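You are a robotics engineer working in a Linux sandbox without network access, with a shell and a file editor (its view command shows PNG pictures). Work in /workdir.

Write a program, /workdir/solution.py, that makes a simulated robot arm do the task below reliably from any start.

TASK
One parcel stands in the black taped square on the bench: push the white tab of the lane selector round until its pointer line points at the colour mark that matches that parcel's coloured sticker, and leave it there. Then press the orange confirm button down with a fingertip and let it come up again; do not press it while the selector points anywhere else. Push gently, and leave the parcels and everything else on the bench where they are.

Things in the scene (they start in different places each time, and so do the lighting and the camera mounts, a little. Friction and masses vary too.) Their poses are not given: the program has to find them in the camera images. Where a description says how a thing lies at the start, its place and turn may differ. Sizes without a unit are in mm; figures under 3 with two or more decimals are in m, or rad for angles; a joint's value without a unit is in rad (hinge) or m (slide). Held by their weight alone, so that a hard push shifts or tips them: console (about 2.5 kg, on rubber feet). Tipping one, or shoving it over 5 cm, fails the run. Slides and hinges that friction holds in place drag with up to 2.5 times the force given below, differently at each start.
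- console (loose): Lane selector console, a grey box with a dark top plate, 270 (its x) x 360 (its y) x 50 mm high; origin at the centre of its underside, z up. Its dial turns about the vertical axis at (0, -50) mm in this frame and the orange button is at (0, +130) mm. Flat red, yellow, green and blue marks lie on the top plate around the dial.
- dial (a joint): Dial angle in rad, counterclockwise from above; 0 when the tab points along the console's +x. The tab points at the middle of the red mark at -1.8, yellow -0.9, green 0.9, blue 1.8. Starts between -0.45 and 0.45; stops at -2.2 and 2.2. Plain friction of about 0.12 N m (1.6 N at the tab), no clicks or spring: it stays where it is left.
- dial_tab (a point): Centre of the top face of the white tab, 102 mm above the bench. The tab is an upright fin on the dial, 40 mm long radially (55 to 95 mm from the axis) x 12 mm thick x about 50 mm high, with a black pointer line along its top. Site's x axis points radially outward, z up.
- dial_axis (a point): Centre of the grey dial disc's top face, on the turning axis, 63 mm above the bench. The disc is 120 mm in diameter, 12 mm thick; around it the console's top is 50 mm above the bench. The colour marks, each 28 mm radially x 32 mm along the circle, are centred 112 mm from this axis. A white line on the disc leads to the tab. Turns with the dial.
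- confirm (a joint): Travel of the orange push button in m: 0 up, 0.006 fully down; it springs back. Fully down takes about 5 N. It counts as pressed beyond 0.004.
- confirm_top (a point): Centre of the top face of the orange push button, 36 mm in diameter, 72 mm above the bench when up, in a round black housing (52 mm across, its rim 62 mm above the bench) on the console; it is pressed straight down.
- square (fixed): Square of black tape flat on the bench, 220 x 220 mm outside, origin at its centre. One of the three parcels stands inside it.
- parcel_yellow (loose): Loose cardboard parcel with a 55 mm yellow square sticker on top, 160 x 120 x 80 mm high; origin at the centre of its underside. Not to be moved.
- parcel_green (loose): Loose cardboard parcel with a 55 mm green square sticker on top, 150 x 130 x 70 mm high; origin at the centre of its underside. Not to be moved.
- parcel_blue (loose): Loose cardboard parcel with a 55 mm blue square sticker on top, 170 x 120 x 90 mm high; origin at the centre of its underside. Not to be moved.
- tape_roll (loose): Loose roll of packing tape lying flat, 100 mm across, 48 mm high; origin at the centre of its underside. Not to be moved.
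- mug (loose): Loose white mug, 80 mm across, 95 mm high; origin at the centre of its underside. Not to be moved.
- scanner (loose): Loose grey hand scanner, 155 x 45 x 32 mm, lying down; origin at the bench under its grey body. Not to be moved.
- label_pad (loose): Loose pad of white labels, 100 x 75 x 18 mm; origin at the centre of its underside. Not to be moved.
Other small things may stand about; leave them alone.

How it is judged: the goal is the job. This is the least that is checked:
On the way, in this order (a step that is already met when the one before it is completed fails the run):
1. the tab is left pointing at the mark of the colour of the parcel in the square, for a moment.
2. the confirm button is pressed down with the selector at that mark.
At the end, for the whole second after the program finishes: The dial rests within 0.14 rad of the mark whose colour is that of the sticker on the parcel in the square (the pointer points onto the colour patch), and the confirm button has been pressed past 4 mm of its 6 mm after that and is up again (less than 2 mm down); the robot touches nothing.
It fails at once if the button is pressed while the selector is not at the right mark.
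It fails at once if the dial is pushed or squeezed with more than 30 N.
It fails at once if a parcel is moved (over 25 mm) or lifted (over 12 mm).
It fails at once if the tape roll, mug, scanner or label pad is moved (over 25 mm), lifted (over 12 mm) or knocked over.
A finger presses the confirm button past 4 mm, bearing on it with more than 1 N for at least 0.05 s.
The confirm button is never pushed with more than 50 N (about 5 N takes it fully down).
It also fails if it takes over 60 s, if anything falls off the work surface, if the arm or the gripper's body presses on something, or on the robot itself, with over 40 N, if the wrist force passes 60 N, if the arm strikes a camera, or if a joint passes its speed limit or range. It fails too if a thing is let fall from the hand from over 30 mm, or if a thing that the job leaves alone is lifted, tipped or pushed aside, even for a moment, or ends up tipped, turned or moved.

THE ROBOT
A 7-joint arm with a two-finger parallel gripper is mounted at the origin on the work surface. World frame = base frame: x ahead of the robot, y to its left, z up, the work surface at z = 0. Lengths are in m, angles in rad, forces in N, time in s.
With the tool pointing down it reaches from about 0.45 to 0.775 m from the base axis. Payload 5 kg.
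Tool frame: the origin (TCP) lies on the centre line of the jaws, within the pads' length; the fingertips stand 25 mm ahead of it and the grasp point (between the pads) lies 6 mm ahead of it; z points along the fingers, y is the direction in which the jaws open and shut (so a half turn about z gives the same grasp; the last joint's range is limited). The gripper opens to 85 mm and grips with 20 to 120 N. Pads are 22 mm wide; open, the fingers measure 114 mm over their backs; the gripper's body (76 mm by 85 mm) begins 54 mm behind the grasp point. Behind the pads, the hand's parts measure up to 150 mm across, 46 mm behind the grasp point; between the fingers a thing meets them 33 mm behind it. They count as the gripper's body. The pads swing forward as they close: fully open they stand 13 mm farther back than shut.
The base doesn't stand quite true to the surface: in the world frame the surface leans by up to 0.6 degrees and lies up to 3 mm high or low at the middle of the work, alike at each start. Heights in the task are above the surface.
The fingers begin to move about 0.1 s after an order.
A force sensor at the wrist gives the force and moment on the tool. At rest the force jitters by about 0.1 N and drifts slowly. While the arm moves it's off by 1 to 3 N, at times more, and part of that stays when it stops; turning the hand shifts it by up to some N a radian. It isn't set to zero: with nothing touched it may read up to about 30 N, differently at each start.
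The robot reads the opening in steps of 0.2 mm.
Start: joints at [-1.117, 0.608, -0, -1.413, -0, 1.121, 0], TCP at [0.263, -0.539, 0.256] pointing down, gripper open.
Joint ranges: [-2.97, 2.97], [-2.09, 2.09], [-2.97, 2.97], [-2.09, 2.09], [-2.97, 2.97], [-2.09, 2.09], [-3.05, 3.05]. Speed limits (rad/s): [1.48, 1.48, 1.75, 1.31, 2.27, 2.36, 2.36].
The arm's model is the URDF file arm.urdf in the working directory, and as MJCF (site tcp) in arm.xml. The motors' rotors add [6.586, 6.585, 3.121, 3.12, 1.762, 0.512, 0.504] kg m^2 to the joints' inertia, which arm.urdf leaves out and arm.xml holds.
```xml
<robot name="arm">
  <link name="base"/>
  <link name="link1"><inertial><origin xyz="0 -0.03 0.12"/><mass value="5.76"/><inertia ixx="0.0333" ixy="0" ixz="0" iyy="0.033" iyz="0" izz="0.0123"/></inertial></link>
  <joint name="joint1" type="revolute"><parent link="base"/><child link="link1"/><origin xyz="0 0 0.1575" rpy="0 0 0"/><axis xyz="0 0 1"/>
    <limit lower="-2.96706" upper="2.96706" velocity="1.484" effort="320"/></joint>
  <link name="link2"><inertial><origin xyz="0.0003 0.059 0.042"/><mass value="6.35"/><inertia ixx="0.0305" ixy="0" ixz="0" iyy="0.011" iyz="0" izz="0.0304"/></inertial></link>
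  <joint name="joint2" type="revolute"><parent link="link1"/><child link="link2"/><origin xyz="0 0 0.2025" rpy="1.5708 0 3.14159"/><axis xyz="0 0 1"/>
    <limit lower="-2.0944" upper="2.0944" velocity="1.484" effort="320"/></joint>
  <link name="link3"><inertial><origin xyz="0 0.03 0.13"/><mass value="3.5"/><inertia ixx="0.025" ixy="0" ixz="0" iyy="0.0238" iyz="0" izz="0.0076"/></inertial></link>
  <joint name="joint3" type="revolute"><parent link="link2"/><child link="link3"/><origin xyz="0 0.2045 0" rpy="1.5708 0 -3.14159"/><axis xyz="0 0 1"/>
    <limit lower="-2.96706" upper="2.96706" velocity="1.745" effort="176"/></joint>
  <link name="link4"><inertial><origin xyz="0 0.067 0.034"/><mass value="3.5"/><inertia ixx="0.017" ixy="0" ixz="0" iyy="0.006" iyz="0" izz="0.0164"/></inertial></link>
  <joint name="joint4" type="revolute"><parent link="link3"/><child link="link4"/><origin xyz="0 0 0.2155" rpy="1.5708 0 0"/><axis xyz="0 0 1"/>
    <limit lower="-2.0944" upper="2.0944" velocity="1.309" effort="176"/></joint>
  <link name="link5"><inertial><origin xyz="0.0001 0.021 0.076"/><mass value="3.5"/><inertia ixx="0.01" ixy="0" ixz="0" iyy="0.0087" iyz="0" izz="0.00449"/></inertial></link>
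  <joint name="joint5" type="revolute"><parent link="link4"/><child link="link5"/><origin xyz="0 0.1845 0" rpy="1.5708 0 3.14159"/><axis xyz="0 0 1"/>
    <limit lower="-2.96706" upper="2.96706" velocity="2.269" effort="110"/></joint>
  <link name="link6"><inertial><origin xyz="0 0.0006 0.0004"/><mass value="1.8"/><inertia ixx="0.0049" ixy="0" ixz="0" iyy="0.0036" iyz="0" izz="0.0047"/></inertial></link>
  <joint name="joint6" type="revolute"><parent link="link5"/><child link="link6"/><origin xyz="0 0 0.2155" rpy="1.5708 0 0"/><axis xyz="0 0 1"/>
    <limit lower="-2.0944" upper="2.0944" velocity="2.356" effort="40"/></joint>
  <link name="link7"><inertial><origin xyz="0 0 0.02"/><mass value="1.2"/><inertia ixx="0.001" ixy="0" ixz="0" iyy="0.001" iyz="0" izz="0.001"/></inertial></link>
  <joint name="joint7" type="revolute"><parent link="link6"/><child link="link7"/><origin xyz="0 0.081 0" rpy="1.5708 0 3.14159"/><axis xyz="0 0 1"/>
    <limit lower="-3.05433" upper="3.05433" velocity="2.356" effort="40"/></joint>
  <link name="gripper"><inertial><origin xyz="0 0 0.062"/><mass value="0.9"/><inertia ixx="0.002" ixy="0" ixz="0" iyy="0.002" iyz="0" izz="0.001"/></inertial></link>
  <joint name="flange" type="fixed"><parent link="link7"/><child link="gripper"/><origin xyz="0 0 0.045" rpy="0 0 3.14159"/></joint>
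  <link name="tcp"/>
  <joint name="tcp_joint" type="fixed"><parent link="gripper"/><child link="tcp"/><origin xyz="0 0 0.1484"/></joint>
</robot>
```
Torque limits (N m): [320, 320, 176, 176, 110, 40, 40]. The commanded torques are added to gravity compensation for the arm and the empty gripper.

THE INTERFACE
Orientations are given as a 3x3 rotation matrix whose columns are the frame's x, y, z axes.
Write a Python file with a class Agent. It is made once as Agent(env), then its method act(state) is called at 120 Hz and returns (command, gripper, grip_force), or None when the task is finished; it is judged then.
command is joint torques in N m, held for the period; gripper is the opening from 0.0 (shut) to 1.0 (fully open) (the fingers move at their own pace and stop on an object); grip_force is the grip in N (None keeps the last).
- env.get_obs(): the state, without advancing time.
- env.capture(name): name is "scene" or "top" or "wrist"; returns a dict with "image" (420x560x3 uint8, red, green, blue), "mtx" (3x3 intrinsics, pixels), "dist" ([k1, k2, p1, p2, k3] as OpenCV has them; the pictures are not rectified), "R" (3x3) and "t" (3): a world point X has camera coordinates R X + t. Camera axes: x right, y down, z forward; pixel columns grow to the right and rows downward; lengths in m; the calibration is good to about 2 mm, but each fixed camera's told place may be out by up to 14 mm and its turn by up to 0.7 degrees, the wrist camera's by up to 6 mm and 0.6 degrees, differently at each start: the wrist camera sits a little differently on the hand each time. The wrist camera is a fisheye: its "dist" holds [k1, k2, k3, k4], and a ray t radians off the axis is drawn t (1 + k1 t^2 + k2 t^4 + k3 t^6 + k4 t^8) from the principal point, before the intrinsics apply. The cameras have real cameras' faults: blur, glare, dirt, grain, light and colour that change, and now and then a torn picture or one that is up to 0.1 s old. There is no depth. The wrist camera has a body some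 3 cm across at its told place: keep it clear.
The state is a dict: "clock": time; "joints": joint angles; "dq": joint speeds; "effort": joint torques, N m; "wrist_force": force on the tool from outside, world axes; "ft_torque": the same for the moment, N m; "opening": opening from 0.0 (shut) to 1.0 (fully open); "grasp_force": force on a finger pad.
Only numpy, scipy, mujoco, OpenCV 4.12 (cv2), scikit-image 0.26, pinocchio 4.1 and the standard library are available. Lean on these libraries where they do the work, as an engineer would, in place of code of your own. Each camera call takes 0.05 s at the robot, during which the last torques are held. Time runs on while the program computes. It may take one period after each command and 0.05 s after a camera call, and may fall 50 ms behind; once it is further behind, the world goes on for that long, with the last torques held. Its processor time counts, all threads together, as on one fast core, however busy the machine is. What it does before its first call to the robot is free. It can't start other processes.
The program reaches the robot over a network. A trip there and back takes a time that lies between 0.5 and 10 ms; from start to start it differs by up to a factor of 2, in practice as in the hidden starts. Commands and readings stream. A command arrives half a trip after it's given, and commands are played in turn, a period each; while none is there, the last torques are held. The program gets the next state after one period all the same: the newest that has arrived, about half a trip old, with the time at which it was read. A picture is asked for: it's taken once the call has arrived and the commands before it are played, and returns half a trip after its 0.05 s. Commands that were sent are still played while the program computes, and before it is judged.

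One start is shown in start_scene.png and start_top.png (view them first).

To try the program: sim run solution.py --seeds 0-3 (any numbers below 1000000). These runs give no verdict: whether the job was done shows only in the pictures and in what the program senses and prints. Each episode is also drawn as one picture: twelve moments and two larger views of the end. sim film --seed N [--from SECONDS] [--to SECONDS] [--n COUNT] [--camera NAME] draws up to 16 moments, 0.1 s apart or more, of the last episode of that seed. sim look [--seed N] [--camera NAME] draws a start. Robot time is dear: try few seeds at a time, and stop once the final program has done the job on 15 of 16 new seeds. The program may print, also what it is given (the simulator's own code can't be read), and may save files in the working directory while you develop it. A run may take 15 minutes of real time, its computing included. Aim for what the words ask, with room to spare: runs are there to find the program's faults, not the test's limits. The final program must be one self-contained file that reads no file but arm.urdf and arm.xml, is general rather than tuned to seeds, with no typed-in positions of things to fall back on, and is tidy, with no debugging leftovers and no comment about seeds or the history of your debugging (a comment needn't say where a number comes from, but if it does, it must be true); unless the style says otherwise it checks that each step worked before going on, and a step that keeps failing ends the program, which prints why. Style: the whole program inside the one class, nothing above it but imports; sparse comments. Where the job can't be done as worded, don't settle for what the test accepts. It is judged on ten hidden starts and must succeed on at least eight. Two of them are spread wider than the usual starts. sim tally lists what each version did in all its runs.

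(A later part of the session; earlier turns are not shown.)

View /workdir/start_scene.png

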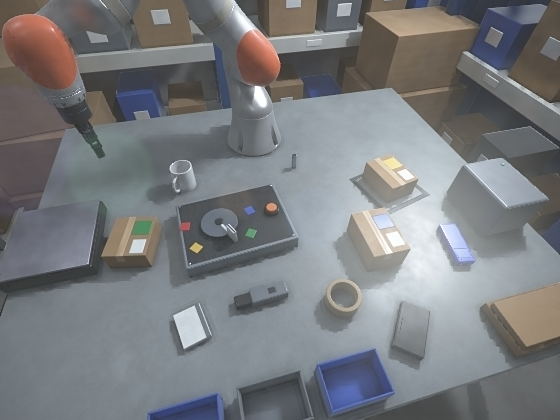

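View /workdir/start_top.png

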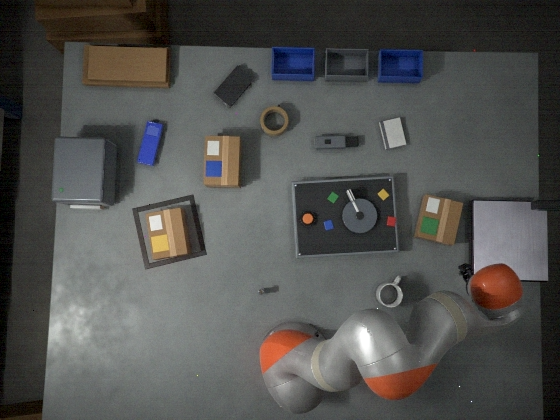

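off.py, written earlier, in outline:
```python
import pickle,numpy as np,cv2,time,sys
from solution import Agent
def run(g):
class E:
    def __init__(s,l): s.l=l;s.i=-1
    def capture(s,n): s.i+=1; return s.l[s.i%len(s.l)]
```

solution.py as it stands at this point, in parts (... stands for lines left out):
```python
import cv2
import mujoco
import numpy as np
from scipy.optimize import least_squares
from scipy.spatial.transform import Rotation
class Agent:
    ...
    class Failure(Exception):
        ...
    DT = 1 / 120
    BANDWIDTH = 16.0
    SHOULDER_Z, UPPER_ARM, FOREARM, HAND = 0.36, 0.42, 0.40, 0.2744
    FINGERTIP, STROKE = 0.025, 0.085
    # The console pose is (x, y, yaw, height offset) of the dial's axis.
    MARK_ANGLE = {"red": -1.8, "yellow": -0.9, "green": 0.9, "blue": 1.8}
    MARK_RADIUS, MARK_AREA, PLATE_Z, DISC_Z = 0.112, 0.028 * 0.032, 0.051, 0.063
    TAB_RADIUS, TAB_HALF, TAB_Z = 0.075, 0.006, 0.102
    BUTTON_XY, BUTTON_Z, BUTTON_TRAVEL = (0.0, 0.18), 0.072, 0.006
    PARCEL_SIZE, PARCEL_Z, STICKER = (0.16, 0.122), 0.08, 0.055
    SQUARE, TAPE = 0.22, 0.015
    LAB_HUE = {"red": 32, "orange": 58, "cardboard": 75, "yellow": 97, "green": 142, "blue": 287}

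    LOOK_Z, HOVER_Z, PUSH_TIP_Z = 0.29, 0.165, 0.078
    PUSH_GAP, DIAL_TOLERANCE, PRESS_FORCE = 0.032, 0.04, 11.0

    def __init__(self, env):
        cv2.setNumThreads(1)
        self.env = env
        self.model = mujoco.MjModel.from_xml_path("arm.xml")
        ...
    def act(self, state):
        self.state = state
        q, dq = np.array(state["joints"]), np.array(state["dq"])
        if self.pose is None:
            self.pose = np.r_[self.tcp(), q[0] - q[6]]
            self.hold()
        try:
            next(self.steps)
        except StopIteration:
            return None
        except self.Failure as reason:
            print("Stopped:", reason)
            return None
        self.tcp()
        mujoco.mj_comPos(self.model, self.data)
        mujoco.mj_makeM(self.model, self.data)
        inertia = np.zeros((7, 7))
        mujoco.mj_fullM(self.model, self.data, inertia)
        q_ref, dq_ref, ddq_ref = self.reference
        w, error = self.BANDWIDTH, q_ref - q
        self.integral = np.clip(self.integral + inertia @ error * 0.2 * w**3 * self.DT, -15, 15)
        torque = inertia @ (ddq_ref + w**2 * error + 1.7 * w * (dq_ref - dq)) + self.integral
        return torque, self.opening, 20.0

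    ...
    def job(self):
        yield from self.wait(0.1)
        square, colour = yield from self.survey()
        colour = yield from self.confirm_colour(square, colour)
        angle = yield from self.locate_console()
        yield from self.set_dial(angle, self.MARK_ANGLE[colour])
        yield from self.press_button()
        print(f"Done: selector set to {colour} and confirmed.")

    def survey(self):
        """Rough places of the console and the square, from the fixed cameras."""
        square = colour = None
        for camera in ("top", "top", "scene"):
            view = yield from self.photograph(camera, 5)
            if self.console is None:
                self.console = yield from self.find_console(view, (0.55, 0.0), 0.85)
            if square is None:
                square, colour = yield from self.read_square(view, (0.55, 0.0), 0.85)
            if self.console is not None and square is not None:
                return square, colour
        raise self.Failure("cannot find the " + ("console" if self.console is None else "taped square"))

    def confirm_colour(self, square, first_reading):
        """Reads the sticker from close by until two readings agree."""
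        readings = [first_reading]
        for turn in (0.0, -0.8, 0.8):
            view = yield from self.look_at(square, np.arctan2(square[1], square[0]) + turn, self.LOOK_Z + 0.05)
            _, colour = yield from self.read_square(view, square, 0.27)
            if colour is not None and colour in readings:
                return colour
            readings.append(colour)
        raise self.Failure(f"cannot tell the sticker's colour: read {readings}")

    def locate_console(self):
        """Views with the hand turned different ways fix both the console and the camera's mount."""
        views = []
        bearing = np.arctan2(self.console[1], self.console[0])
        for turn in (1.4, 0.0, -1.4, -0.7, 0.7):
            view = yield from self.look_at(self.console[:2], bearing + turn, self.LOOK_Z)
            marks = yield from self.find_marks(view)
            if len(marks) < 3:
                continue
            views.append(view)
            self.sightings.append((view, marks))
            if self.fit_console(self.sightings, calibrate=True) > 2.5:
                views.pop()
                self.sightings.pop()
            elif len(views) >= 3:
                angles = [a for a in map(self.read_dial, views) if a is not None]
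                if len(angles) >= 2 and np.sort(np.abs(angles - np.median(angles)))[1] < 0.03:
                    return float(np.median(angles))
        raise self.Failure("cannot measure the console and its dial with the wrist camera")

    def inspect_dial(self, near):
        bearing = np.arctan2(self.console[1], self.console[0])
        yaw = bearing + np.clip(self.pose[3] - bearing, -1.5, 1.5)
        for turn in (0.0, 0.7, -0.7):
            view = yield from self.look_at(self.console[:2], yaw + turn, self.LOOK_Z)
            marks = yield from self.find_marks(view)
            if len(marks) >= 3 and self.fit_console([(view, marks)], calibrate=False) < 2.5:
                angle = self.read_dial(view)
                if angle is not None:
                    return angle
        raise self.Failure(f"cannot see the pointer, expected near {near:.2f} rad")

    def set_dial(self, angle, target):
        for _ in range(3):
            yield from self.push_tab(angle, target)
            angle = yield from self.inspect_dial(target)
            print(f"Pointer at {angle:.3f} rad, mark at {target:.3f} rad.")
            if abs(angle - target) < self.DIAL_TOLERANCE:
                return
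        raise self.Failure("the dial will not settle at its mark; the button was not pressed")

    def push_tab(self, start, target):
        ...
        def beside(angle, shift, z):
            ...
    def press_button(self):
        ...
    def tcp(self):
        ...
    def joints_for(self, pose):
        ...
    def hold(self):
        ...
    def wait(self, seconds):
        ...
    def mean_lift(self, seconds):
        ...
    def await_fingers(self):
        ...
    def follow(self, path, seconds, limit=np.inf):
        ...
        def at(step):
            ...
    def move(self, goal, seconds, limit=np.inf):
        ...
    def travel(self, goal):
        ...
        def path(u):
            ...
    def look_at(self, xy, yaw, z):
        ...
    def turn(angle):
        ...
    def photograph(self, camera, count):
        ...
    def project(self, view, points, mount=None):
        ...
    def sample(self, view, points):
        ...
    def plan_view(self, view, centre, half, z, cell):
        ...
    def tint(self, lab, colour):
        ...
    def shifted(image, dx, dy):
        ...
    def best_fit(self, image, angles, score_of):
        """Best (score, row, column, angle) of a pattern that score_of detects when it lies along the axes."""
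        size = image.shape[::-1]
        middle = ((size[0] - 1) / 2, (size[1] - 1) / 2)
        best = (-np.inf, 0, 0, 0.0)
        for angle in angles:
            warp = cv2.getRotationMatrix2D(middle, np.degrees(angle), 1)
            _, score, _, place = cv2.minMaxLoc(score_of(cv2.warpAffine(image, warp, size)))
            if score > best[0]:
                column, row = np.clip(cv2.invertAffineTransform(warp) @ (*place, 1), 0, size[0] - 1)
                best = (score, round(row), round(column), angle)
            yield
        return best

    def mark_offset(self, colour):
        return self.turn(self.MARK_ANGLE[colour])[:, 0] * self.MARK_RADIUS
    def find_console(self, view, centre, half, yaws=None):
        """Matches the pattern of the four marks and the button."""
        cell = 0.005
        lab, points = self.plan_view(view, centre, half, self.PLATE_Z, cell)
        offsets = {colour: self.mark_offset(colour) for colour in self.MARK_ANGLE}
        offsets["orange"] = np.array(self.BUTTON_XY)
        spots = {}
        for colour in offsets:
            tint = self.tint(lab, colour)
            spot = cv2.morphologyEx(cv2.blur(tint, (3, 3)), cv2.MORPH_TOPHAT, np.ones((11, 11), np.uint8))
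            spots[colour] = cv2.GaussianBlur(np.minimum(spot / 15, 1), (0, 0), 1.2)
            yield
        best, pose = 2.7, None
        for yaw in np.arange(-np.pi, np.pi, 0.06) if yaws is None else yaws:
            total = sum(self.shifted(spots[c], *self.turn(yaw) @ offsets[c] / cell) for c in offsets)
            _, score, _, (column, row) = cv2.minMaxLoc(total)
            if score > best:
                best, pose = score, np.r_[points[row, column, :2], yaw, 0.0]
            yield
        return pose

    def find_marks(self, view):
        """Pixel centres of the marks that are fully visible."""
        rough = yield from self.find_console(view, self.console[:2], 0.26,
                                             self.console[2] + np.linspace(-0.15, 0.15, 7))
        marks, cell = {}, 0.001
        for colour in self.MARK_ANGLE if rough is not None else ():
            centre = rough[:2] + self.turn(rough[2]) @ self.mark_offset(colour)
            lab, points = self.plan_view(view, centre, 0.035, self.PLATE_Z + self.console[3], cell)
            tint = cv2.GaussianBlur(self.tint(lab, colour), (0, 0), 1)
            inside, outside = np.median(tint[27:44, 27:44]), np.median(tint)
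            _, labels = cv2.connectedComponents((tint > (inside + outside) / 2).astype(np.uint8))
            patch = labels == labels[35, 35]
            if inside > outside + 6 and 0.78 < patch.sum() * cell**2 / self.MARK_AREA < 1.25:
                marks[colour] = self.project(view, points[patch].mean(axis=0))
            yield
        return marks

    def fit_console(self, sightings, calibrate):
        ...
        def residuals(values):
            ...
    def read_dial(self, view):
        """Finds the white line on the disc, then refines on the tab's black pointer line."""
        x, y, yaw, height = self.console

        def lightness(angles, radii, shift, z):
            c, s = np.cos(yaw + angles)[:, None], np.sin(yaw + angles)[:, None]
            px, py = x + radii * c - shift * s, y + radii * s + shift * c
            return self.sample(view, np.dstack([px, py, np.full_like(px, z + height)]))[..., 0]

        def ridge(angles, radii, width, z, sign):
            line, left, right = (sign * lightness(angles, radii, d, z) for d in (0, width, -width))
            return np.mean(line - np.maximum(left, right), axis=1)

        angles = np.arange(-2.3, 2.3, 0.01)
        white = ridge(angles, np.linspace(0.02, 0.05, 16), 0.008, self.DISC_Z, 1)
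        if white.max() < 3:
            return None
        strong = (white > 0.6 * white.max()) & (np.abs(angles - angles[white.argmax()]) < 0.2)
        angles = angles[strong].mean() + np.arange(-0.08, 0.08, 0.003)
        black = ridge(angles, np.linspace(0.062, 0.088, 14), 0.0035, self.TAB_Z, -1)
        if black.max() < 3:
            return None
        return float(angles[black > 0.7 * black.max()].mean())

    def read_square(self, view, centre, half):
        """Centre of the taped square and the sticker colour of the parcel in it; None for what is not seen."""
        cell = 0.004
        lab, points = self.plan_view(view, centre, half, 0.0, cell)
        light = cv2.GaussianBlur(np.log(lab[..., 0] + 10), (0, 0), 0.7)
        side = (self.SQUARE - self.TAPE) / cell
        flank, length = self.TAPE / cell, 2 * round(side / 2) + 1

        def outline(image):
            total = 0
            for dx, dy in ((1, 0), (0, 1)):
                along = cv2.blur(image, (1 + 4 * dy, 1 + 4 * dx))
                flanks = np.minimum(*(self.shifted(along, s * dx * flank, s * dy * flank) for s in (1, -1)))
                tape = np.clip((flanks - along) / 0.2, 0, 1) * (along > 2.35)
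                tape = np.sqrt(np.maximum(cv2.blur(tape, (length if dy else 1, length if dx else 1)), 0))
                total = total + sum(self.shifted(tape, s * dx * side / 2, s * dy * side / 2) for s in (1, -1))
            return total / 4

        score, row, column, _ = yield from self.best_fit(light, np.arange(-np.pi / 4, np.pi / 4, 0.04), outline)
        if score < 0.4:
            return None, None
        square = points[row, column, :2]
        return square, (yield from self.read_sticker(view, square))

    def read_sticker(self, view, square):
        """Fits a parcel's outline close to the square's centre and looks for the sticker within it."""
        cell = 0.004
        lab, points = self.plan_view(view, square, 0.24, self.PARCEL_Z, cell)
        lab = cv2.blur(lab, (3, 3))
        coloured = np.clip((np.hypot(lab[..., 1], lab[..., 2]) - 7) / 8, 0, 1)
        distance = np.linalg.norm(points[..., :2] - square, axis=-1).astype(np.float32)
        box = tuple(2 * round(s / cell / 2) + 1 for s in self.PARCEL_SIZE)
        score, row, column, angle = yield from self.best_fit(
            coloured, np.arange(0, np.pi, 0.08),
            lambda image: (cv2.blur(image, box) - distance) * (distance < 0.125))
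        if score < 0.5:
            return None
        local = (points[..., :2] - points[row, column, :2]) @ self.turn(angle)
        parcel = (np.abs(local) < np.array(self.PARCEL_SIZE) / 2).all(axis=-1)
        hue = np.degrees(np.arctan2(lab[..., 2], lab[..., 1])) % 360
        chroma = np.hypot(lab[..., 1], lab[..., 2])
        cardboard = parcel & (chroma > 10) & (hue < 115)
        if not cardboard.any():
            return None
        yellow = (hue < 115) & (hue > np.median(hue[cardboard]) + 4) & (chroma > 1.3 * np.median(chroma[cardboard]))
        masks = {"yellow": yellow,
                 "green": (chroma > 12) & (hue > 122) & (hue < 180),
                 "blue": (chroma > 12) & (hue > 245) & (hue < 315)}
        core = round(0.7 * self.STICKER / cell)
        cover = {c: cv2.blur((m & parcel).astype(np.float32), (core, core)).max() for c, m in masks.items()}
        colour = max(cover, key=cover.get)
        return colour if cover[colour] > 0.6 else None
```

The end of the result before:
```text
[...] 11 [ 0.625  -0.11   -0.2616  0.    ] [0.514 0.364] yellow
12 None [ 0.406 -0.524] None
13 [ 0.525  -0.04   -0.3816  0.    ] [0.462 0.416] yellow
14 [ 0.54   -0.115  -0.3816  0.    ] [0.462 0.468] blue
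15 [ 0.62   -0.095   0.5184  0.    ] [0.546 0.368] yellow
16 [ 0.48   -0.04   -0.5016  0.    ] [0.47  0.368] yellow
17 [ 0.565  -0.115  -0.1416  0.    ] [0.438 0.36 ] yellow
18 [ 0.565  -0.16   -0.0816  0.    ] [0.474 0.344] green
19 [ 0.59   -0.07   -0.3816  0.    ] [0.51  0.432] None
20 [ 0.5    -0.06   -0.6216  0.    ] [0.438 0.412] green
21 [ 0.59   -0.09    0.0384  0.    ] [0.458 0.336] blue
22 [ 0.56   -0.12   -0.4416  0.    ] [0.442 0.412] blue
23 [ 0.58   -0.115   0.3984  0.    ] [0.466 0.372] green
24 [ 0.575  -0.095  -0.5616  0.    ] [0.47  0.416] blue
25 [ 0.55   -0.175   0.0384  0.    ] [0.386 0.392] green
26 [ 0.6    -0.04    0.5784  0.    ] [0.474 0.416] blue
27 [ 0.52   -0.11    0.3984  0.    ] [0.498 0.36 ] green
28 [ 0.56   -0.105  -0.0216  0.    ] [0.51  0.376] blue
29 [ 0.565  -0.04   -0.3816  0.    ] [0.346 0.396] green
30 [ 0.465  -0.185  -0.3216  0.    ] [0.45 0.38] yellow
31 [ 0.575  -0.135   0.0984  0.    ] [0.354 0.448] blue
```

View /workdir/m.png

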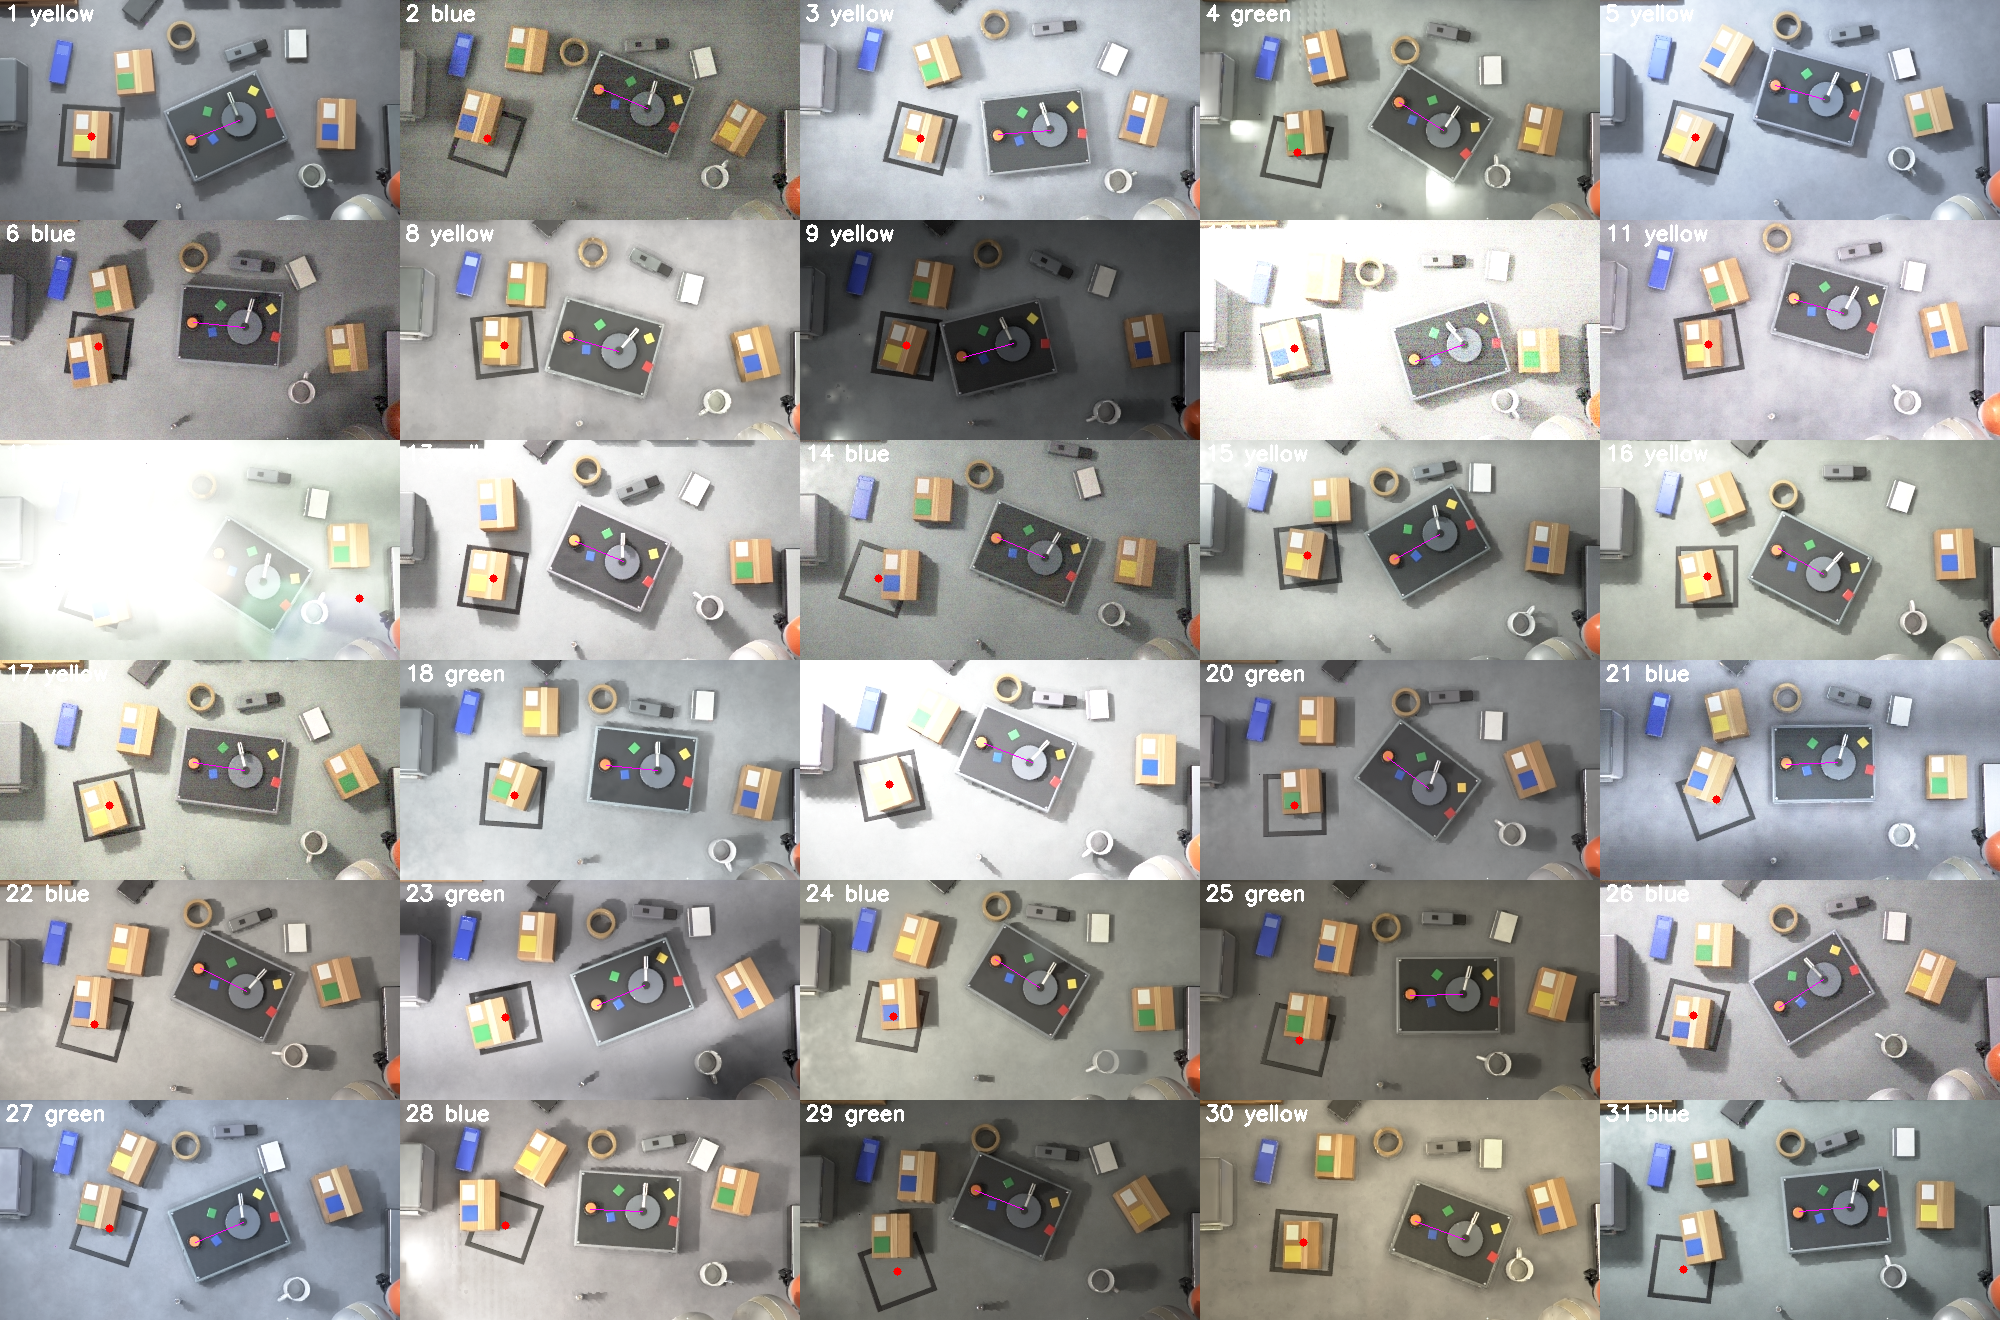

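```bash
cd /workdir; mkdir -p L; for i in 1 2 3 4 5 6; do cp pics/look_$i.png L/top_$i.png; done; for i in $(seq 8 31); do cp pics/look_$i.png L/top_$((i-1)).png; done
for c in scene wrist; do for s in $(seq 1 30); do f=$(sim look --seed $s --camera $c | sed 's/picture: //'); cp $f L/${c}_$s.png; done; done
python -c "
import cv2,numpy as np
for c in ('scene','wrist'):
  I=[cv2.resize(cv2.imread(f'L/{c}_{i}.png'),(320,240),interpolation=cv2.INTER_AREA) for i in range(1,31)]
  cv2.imwrite(f'm_{c}.png',np.vstack([np.hstack(I[k:k+6]) for k in range(0,30,6)]))"
```

View /workdir/m_scene.png

View /workdir/m_wrist.png

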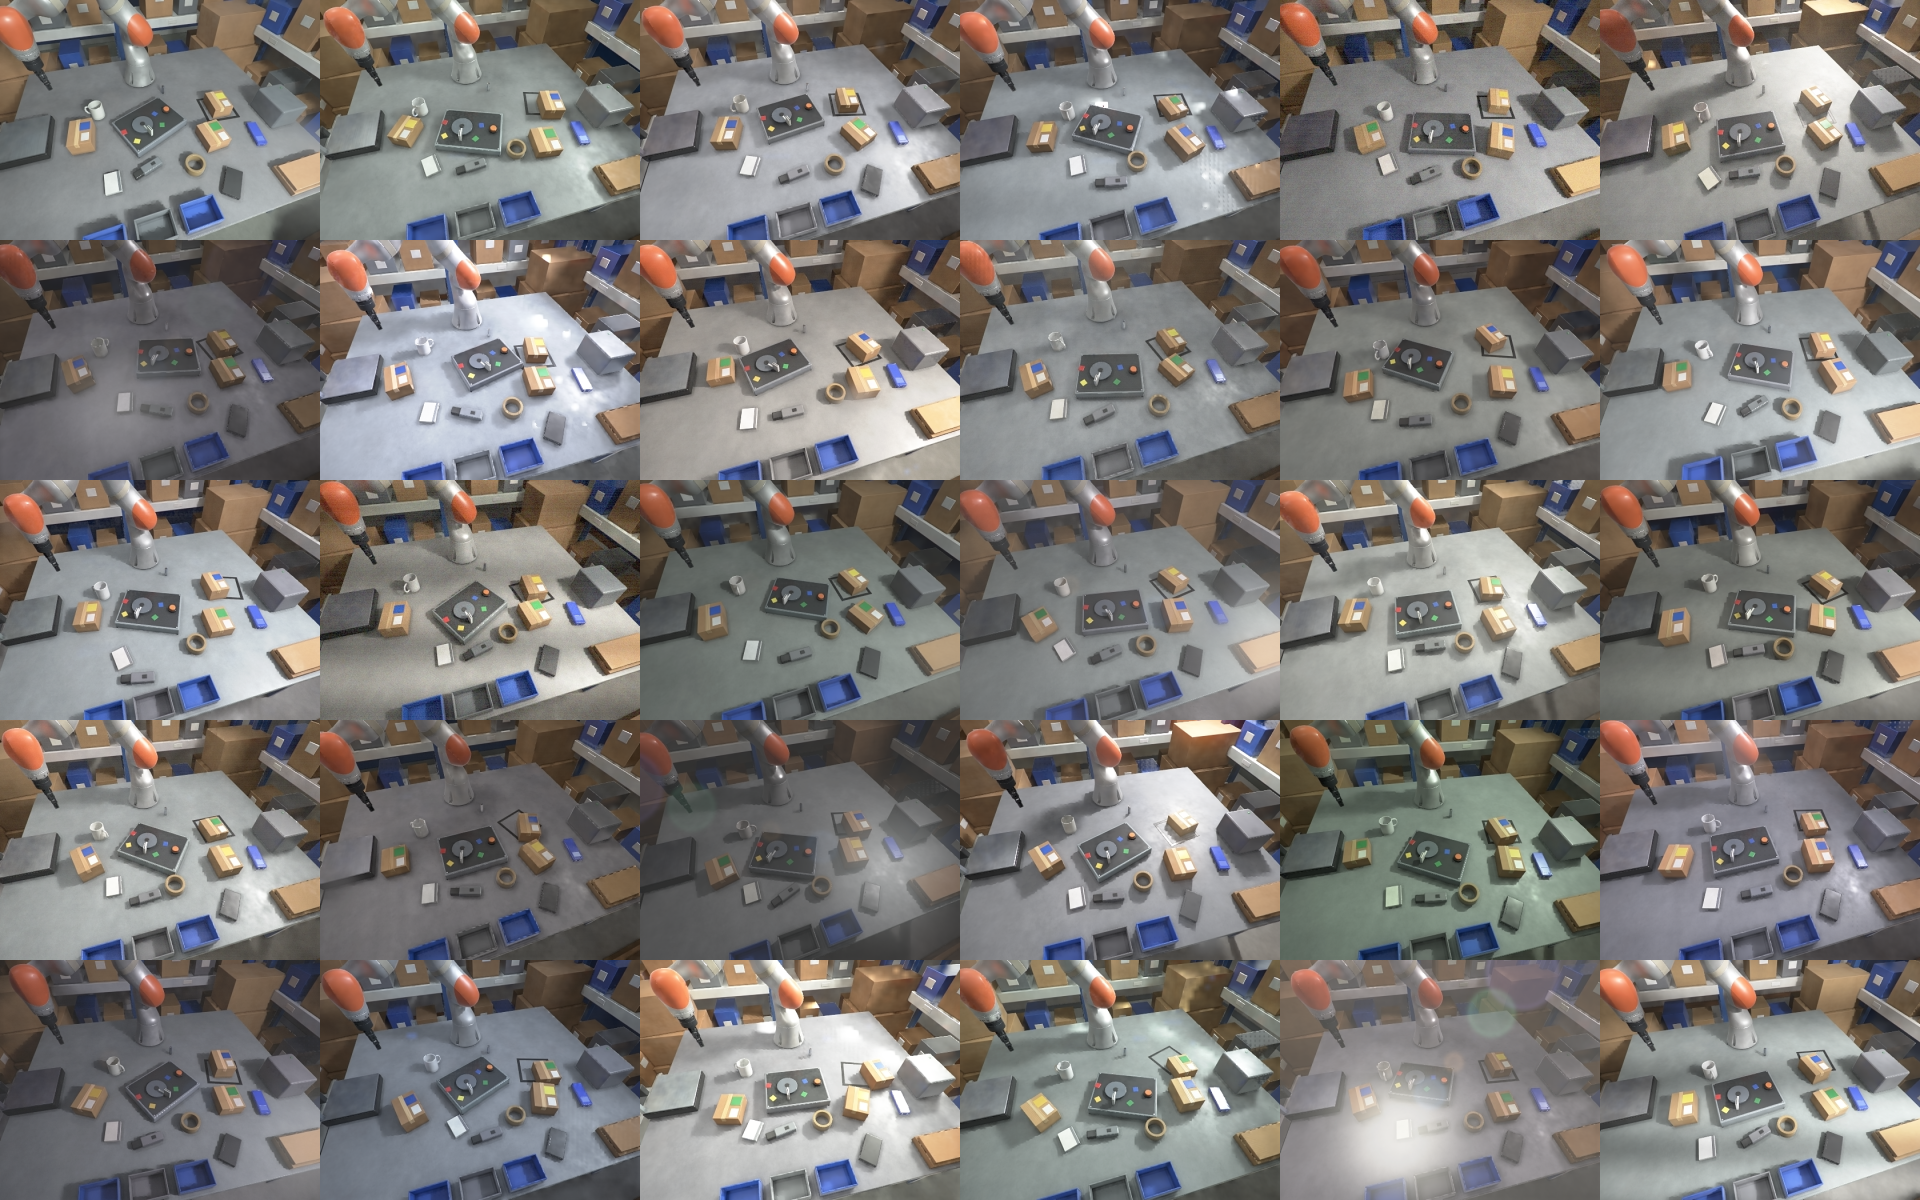

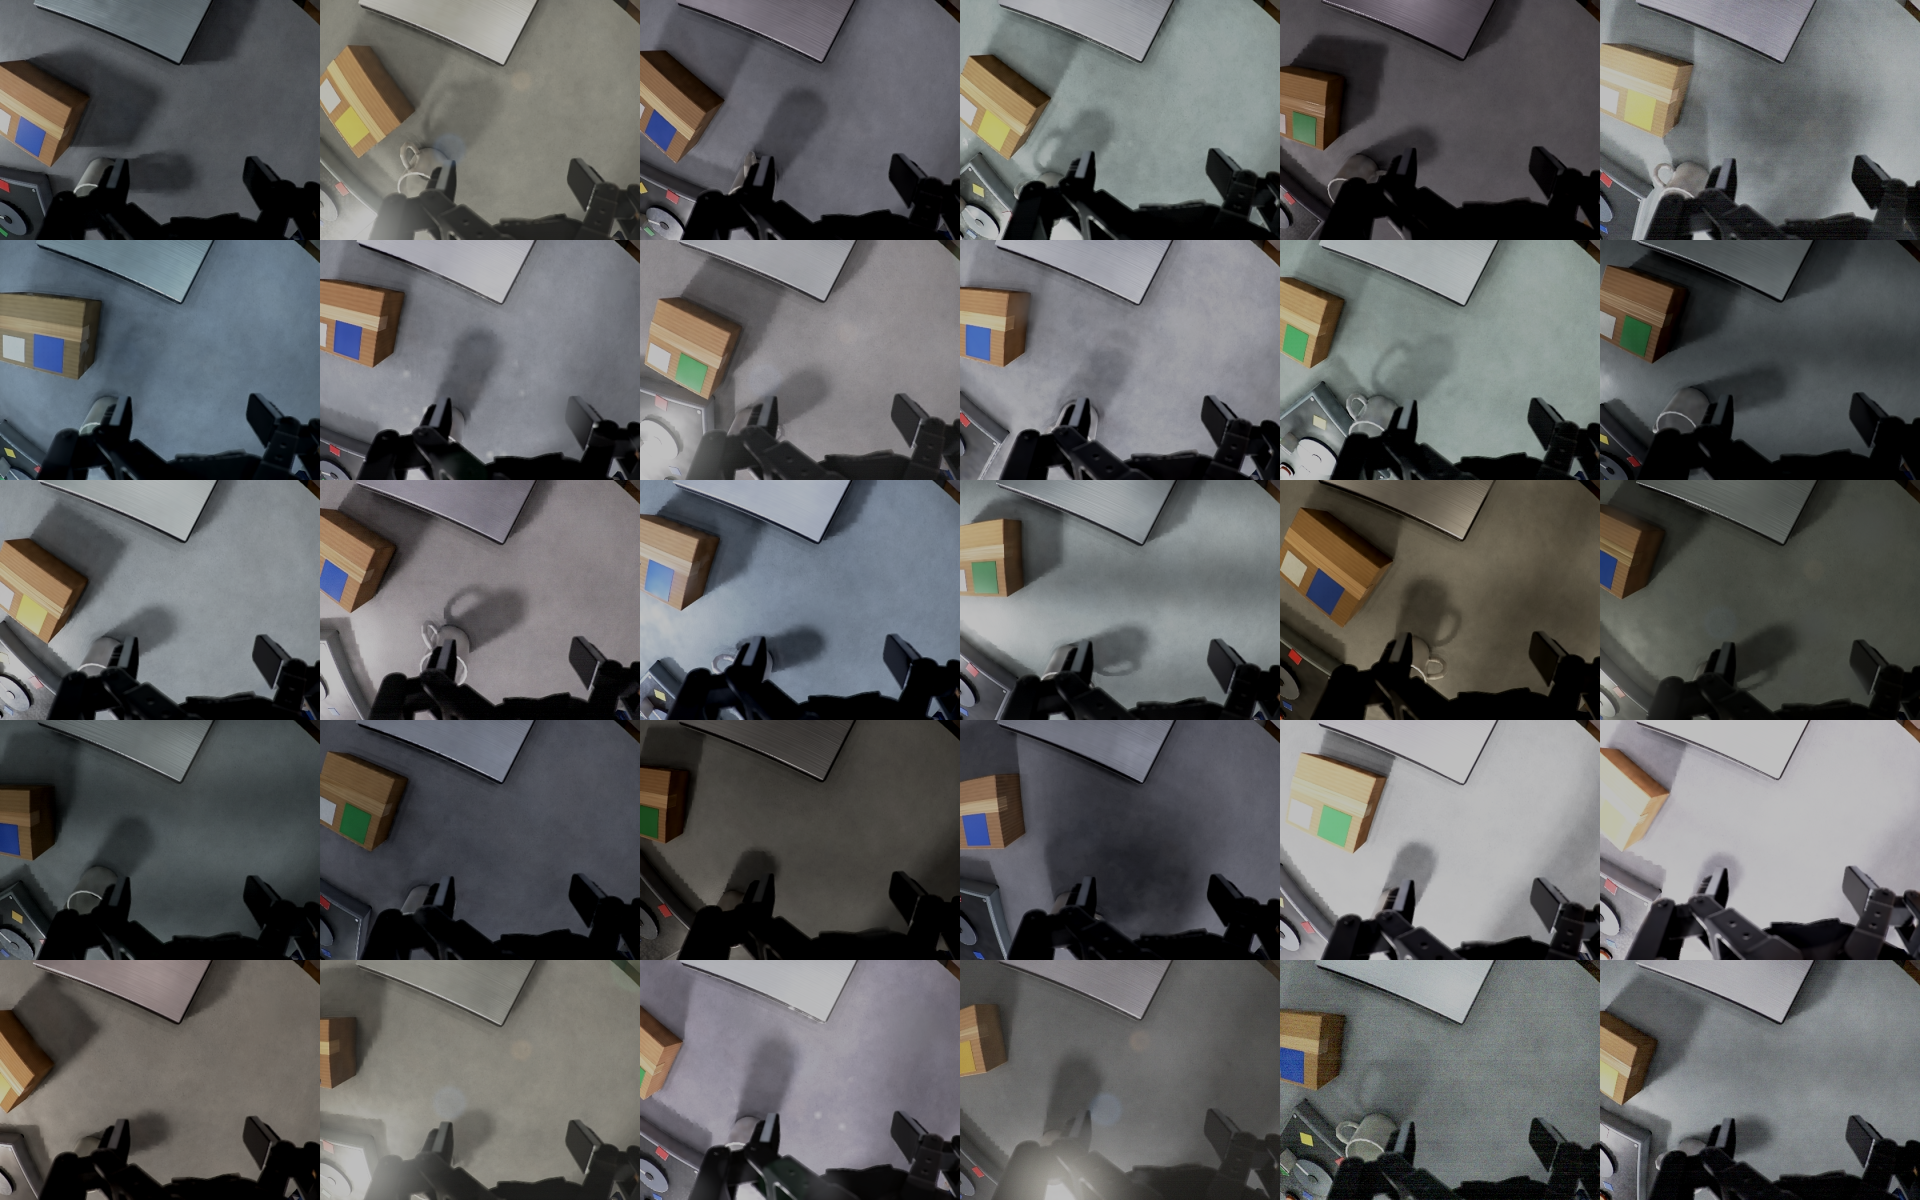

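```bash
cd /workdir; cat > ed.py <<'E'
s=open('solution.py').read()
def block(start,end,new):
    global s
    i=s.index(start); j=s.index(end,i) if end else len(s)
    s=s[:i]+new+s[j:]
def rep(a,b):
    global s
    assert s.count(a)==1,a
    s=s.replace(a,b)
rep('''        square, colour = yield from self.survey()
        colour = yield from self.confirm_colour(square, colour)
''','''        squares = yield from self.survey()
        colour = yield from self.decide_colour(squares)
''')
block('    def survey','    def locate_console','''    def survey(self):
        """Rough pose of the console, and the readings of the square (best first), from the fixed cameras."""
        for _ in range(3):
            consoles, squares = [], []
            for camera in ("top", "scene"):
                view = yield from self.photograph(camera, 5)
                consoles.append((yield from self.find_console(view, *self.SEARCH_AREA)))
                squares.append((yield from self.read_square(view, *self.SEARCH_AREA)))
            score, self.console = max(consoles, key=lambda found: found[0])
            squares = sorted(filter(None, squares), key=lambda s: -s["score"] - 0.2 * bool(s["colour"]))
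            if score > 2.7 and squares:
                return squares
        raise self.Failure("cannot find the " + ("console" if squares else "taped square"))

    def decide_colour(self, squares):
        """Adds close views of the square until one colour clearly leads the vote."""
        for square in squares:
            votes = Counter(s["colour"] for s in squares if np.linalg.norm(s["centre"] - square["centre"]) < 0.08)
            aim = (square["centre"] + square["parcel"]) / 2
            seen = False
            for turn in (0.0, 1.0, -1.0):
                view = yield from self.look_at(aim, np.arctan2(aim[1], aim[0]) + turn, self.OVERVIEW_Z)
                close = yield from self.read_square(view, square["centre"], 0.25)
                if close:
                    seen = True
                    votes[close["colour"]] += 1
                colour, second = sorted(self.STICKERS, key=lambda c: -votes[c])[:2]
                lead = votes[colour] - votes[second]
                if lead >= 2 or (lead == 1 and seen and turn < 0):
                    print(f"Sticker votes: {dict(votes)}.")
                    return colour
                if not seen and turn > 0:
                    break
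        raise self.Failure(f"cannot tell the sticker's colour, votes {dict(votes)}")

''')
rep('import cv2\n','from collections import Counter\n\nimport cv2\n')
rep('''    LAB_HUE = {"red": 32, "orange": 58, "cardboard": 75,''','''    STICKERS = ("yellow", "green", "blue")
    LAB_HUE = {"red": 32, "orange": 58,''')
rep('''    LOOK_Z, HOVER_Z, PUSH_TIP_Z = 0.29, 0.165, 0.078''','''    SEARCH_AREA = (0.5, 0.0), 0.8
    OVERVIEW_Z, LOOK_Z, HOVER_Z, PUSH_TIP_Z = 0.37, 0.29, 0.165, 0.078''')
rep("best, pose = 2.7, None","best, pose = -1.0, None")
rep("        return pose\n","        return best, pose\n")
rep('''        rough = yield from self.find_console(view, self.console[:2], 0.26,
                                             self.console[2] + np.linspace(-0.15, 0.15, 7))''','''        yaws = self.console[2] + np.linspace(-0.15, 0.15, 7)
        _, rough = yield from self.find_console(view, self.console[:2], 0.26, yaws)''')
rep("self.MARK_ANGLE if rough is not None else ():","self.MARK_ANGLE:")
rep('''angle)
            yield
        return best
''','''angle)
            yield from self.wait(0.02)
        return best
''')
rep('''"""Finds the white line on the disc, then refines on the tab's black pointer line."""''','''"""Dial angle from the tab's black pointer line and the disc's white line; None if neither is clear."""''')
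block('        angles = np.arange(-2.3, 2.3, 0.01)','    def read_square','''        angles = np.arange(-2.3, 2.3, 0.005)
        white = np.maximum(ridge(angles, np.linspace(0.02, 0.05, 16), 0.008, self.DISC_Z, 1), 0)
        black = np.maximum(ridge(angles, np.linspace(0.062, 0.088, 14), 0.0035, self.TAB_Z, -1), 0)
        both = white + black
        near = np.abs(angles - angles[both.argmax()]) < 0.15
        if both.max() < max(4, 2 * both[~near].max()):
            return None
        line = (black if black[near].max() > 4 else white) * near
        return float(angles[line > 0.6 * line.max()].mean())

''')
rep('''"""Centre of the taped square and the sticker colour of the parcel in it; None for what is not seen."""''','''"""The taped square, with the place and sticker colour of its parcel; None if there is no square."""''')
rep('''            return None, None
        square = points[row, column, :2]
        return square, (yield from self.read_sticker(view, square))
''','''            return None
        square = points[row, column, :2]
        parcel, colour = yield from self.read_parcel(view, square)
        return {"score": score, "centre": square, "parcel": parcel, "colour": colour}
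''')
block('    def read_sticker','        local = ','''    def read_parcel(self, view, square):
        """Place and sticker colour (None if unclear) of the parcel nearest to the square's centre."""
        cell = 0.004
        lab, points = self.plan_view(view, square, 0.3, self.PARCEL_Z, cell)
        lab = cv2.blur(lab, (3, 3))
        hue = np.degrees(np.arctan2(lab[..., 2], lab[..., 1])) % 360
        chroma = np.hypot(lab[..., 1], lab[..., 2])
        coloured = np.clip((np.maximum(lab[..., 2], chroma - 8) - 6) / 8, 0, 1)
        distance = np.linalg.norm(points[..., :2] - square, axis=-1).astype(np.float32)
        box = tuple(2 * round(s / cell / 2) + 1 for s in self.PARCEL_SIZE)

        def nearest_box(image):
            filled = cv2.blur(image, box)
            peak = (filled >= cv2.dilate(filled, np.ones((9, 9), np.uint8))) & (filled > 0.55) & (distance < 0.18)
            return (1 + filled - 3 * distance) * peak

        score, row, column, angle = yield from self.best_fit(coloured, np.arange(0, np.pi, 0.1), nearest_box)
        if score <= 0:
            return square, None
        place = points[row, column, :2]
''')
block('        local = ',None,'''        parcel = (np.abs((points[..., :2] - place) @ self.turn(angle)) < np.array(self.PARCEL_SIZE) / 2).all(axis=-1)
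        cardboard = parcel & (chroma > 8) & (hue < 115)
        if not cardboard.any():
            return place, None
        usual_hue, usual_chroma = np.median(hue[cardboard]), np.median(chroma[cardboard])
        masks = {"yellow": (chroma > 1.3 * usual_chroma) & (hue > usual_hue + 4) & (hue < 115),
                 "green": (chroma > 10) & (hue > 122) & (hue < 180),
                 "blue": (chroma > 10) & (hue > 245) & (hue < 315)}
        core = round(0.7 * self.STICKER / cell)
        cover = {c: cv2.blur((m & parcel).astype(np.float32), (core, core)).max() for c, m in masks.items()}
        colour = max(cover, key=cover.get)
        return place, (colour if cover[colour] > 0.6 else None)
''')
rep("def inspect_dial(self, near):","def inspect_dial(self):")
rep('''f"cannot see the pointer, expected near {near:.2f} rad"''','"cannot see the pointer after pushing the tab"')
rep("self.inspect_dial(target)","self.inspect_dial()")
open('solution.py','w').write(s)
E
python ed.py; cat > off2.py <<'E'
from off import *
a=Agent(None)
print(run(a.read_square(view(a,*S[6]),np.array((.46,.43)),.25)))
for i in range(1,31):
    o=f'{i:2d}'
    for k,c in enumerate(('top','scene')):
        im=cv2.imread(f'L/{c}_{i}.png'); v=view(a,c,[dict(S[k][1][0],image=im[...,::-1])])
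        sc,con=run(a.find_console(v,*a.SEARCH_AREA)); q=run(a.read_square(v,*a.SEARCH_AREA))
        o+=f' | {sc:.1f} {con[:3].round(2)} '+(f"{q['score']:.2f} {q['centre'].round(2)} d={np.linalg.norm(q['centre']-q['parcel']):.2f} {q['colour']}" if q else 'none')
    print(o)
E
python off2.py
```

```text
{'score': 0.6885126829147339, 'centre': array([0.44 , 0.422]), 'parcel': array([0.5  , 0.442]), 'colour': 'blue'}
 1 | 5.0 [ 0.53 -0.1   0.4 ] 0.95 [0.47 0.42] d=0.02 yellow | 5.0 [ 0.54 -0.11  0.46] 0.66 [0.48 0.4 ] d=0.03 yellow
 2 | 5.0 [ 0.57 -0.12 -0.38] 0.78 [0.46 0.44] d=0.07 blue | 5.0 [ 0.55 -0.12 -0.32] 0.59 [0.44 0.44] d=0.06 blue
 3 | 5.0 [ 0.5  -0.14  0.1 ] 0.95 [0.46 0.32] d=0.01 yellow | 5.0 [ 0.46 -0.1   0.16] 0.79 [0.42 0.34] d=0.03 yellow
 4 | 5.0 [ 0.5  -0.11 -0.56] 0.84 [0.42 0.4 ] d=0.07 green | 4.9 [ 0.52 -0.12 -0.5 ] 0.69 [0.45 0.38] d=0.09 green
 5 | 5.0 [ 0.6  -0.04 -0.26] 0.96 [0.46 0.4 ] d=0.01 yellow | 5.0 [ 0.58 -0.06 -0.26] 0.75 [0.46 0.39] d=0.01 yellow
 6 | 5.0 [ 0.57 -0.12 -0.08] 0.83 [0.5 0.4] d=0.06 blue | 4.9 [ 0.58 -0.14 -0.02] 0.49 [ 0.9  -0.02] d=0.15 None
 7 | 5.0 [ 0.49 -0.02 -0.26] 0.96 [0.51 0.38] d=0.00 yellow | 4.8 [ 0.48  0.   -0.14] 0.60 [0.47 0.41] d=0.01 yellow
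 8 | 5.0 [ 0.52 -0.    0.28] 0.96 [0.51 0.37] d=0.01 yellow | 5.0 [ 0.54 -0.02  0.28] 0.54 [0.48 0.36] d=0.05 yellow
 9 | 4.4 [ 0.52 -0.18  0.34] 0.88 [0.5  0.41] d=0.00 None | 5.0 [ 0.5  -0.2   0.28] 0.68 [0.5  0.39] d=0.03 blue
10 | 5.0 [ 0.62 -0.11 -0.26] 0.95 [0.51 0.36] d=0.01 yellow | 5.0 [ 0.58 -0.13 -0.2 ] 0.66 [0.45 0.34] d=0.01 yellow
11 | 2.4 [ 0.46 -0.18 -0.56] 0.40 [ 0.4  -0.53] d=0.18 green | 5.0 [ 0.46 -0.16 -0.56] 0.72 [0.45 0.41] d=0.07 None
12 | 4.9 [ 0.52 -0.04 -0.38] 0.96 [0.46 0.42] d=0.01 yellow | 5.0 [ 0.52 -0.04 -0.44] 0.57 [0.48 0.4 ] d=0.03 yellow
13 | 5.0 [ 0.54 -0.12 -0.38] 0.76 [0.46 0.46] d=0.09 blue | 5.0 [ 0.54 -0.12 -0.38] 0.55 [ 0.54 -0.17] d=0.00 None
14 | 5.0 [ 0.62 -0.1   0.52] 0.93 [0.55 0.37] d=0.01 yellow | 5.0 [ 0.57 -0.11  0.58] 0.60 [0.5  0.34] d=0.03 yellow
15 | 5.0 [ 0.48 -0.04 -0.5 ] 0.94 [0.47 0.37] d=0.01 yellow | 4.9 [ 0.46 -0.04 -0.38] 0.65 [0.44 0.36] d=0.01 yellow
16 | 5.0 [ 0.56 -0.12 -0.14] 0.96 [0.44 0.36] d=0.01 yellow | 4.9 [ 0.56 -0.1  -0.08] 0.67 [0.44 0.37] d=0.00 yellow
17 | 5.0 [ 0.56 -0.16 -0.08] 0.88 [0.48 0.35] d=0.03 green | 4.9 [ 0.56 -0.14 -0.02] 0.58 [0.46 0.34] d=0.06 green
18 | 4.1 [ 0.59 -0.07 -0.38] 0.96 [0.51 0.43] d=0.00 None | 4.9 [ 0.57 -0.04 -0.32] 0.71 [0.49 0.44] d=0.03 yellow
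19 | 5.0 [ 0.5  -0.06 -0.62] 0.85 [0.44 0.41] d=0.05 green | 5.0 [ 0.51 -0.08 -0.62] 0.61 [0.47 0.37] d=0.08 green
20 | 5.0 [ 0.59 -0.09  0.04] 0.82 [0.46 0.34] d=0.08 blue | 5.0 [ 0.56 -0.12  0.1 ] 0.70 [0.42 0.3 ] d=0.12 None
21 | 5.0 [ 0.56 -0.12 -0.44] 0.86 [0.44 0.41] d=0.07 blue | 4.5 [ 0.56 -0.15 -0.32] 0.47 [0.42 0.37] d=0.00 None
22 | 5.0 [ 0.58 -0.12  0.4 ] 0.83 [0.46 0.37] d=0.04 green | 5.0 [ 0.57 -0.1   0.34] 0.49 [ 0.94 -0.19] d=0.00 None
23 | 5.0 [ 0.57 -0.1  -0.56] 0.84 [0.47 0.42] d=0.05 blue | 5.0 [ 0.57 -0.09 -0.56] 0.55 [0.71 0.4 ] d=0.07 yellow
24 | 5.0 [ 0.55 -0.18  0.04] 0.83 [0.39 0.4 ] d=0.09 green | 5.0 [ 0.55 -0.16  0.04] 0.66 [0.4  0.39] d=0.11 green
25 | 5.0 [ 0.6  -0.04  0.58] 0.83 [0.48 0.42] d=0.03 blue | 4.9 [ 0.58 -0.04  0.46] 0.66 [0.5  0.42] d=0.02 blue
26 | 5.0 [ 0.52 -0.11  0.4 ] 0.79 [0.5  0.36] d=0.07 green | 5.0 [ 0.52 -0.08  0.46] 0.63 [0.49 0.38] d=0.09 green
27 | 5.0 [ 0.56 -0.1  -0.02] 0.81 [0.51 0.38] d=0.09 blue | 5.0 [ 0.55 -0.09 -0.08] 0.54 [0.54 0.38] d=0.09 None
28 | 5.0 [ 0.56 -0.04 -0.38] 0.84 [0.35 0.4 ] d=0.12 green | 5.0 [ 0.6  -0.04 -0.38] 0.59 [0.39 0.39] d=0.15 green
29 | 5.0 [ 0.46 -0.18 -0.32] 0.96 [0.45 0.38] d=0.01 yellow | 4.0 [ 0.48 -0.14 -0.38] 0.50 [0.48 0.4 ] d=0.02 yellow
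30 | 5.0 [ 0.57 -0.14  0.1 ] 0.85 [0.36 0.44] d=0.13 blue | 5.0 [ 0.6  -0.14  0.1 ] 0.63 [0.42 0.41] d=0.13 blue
```

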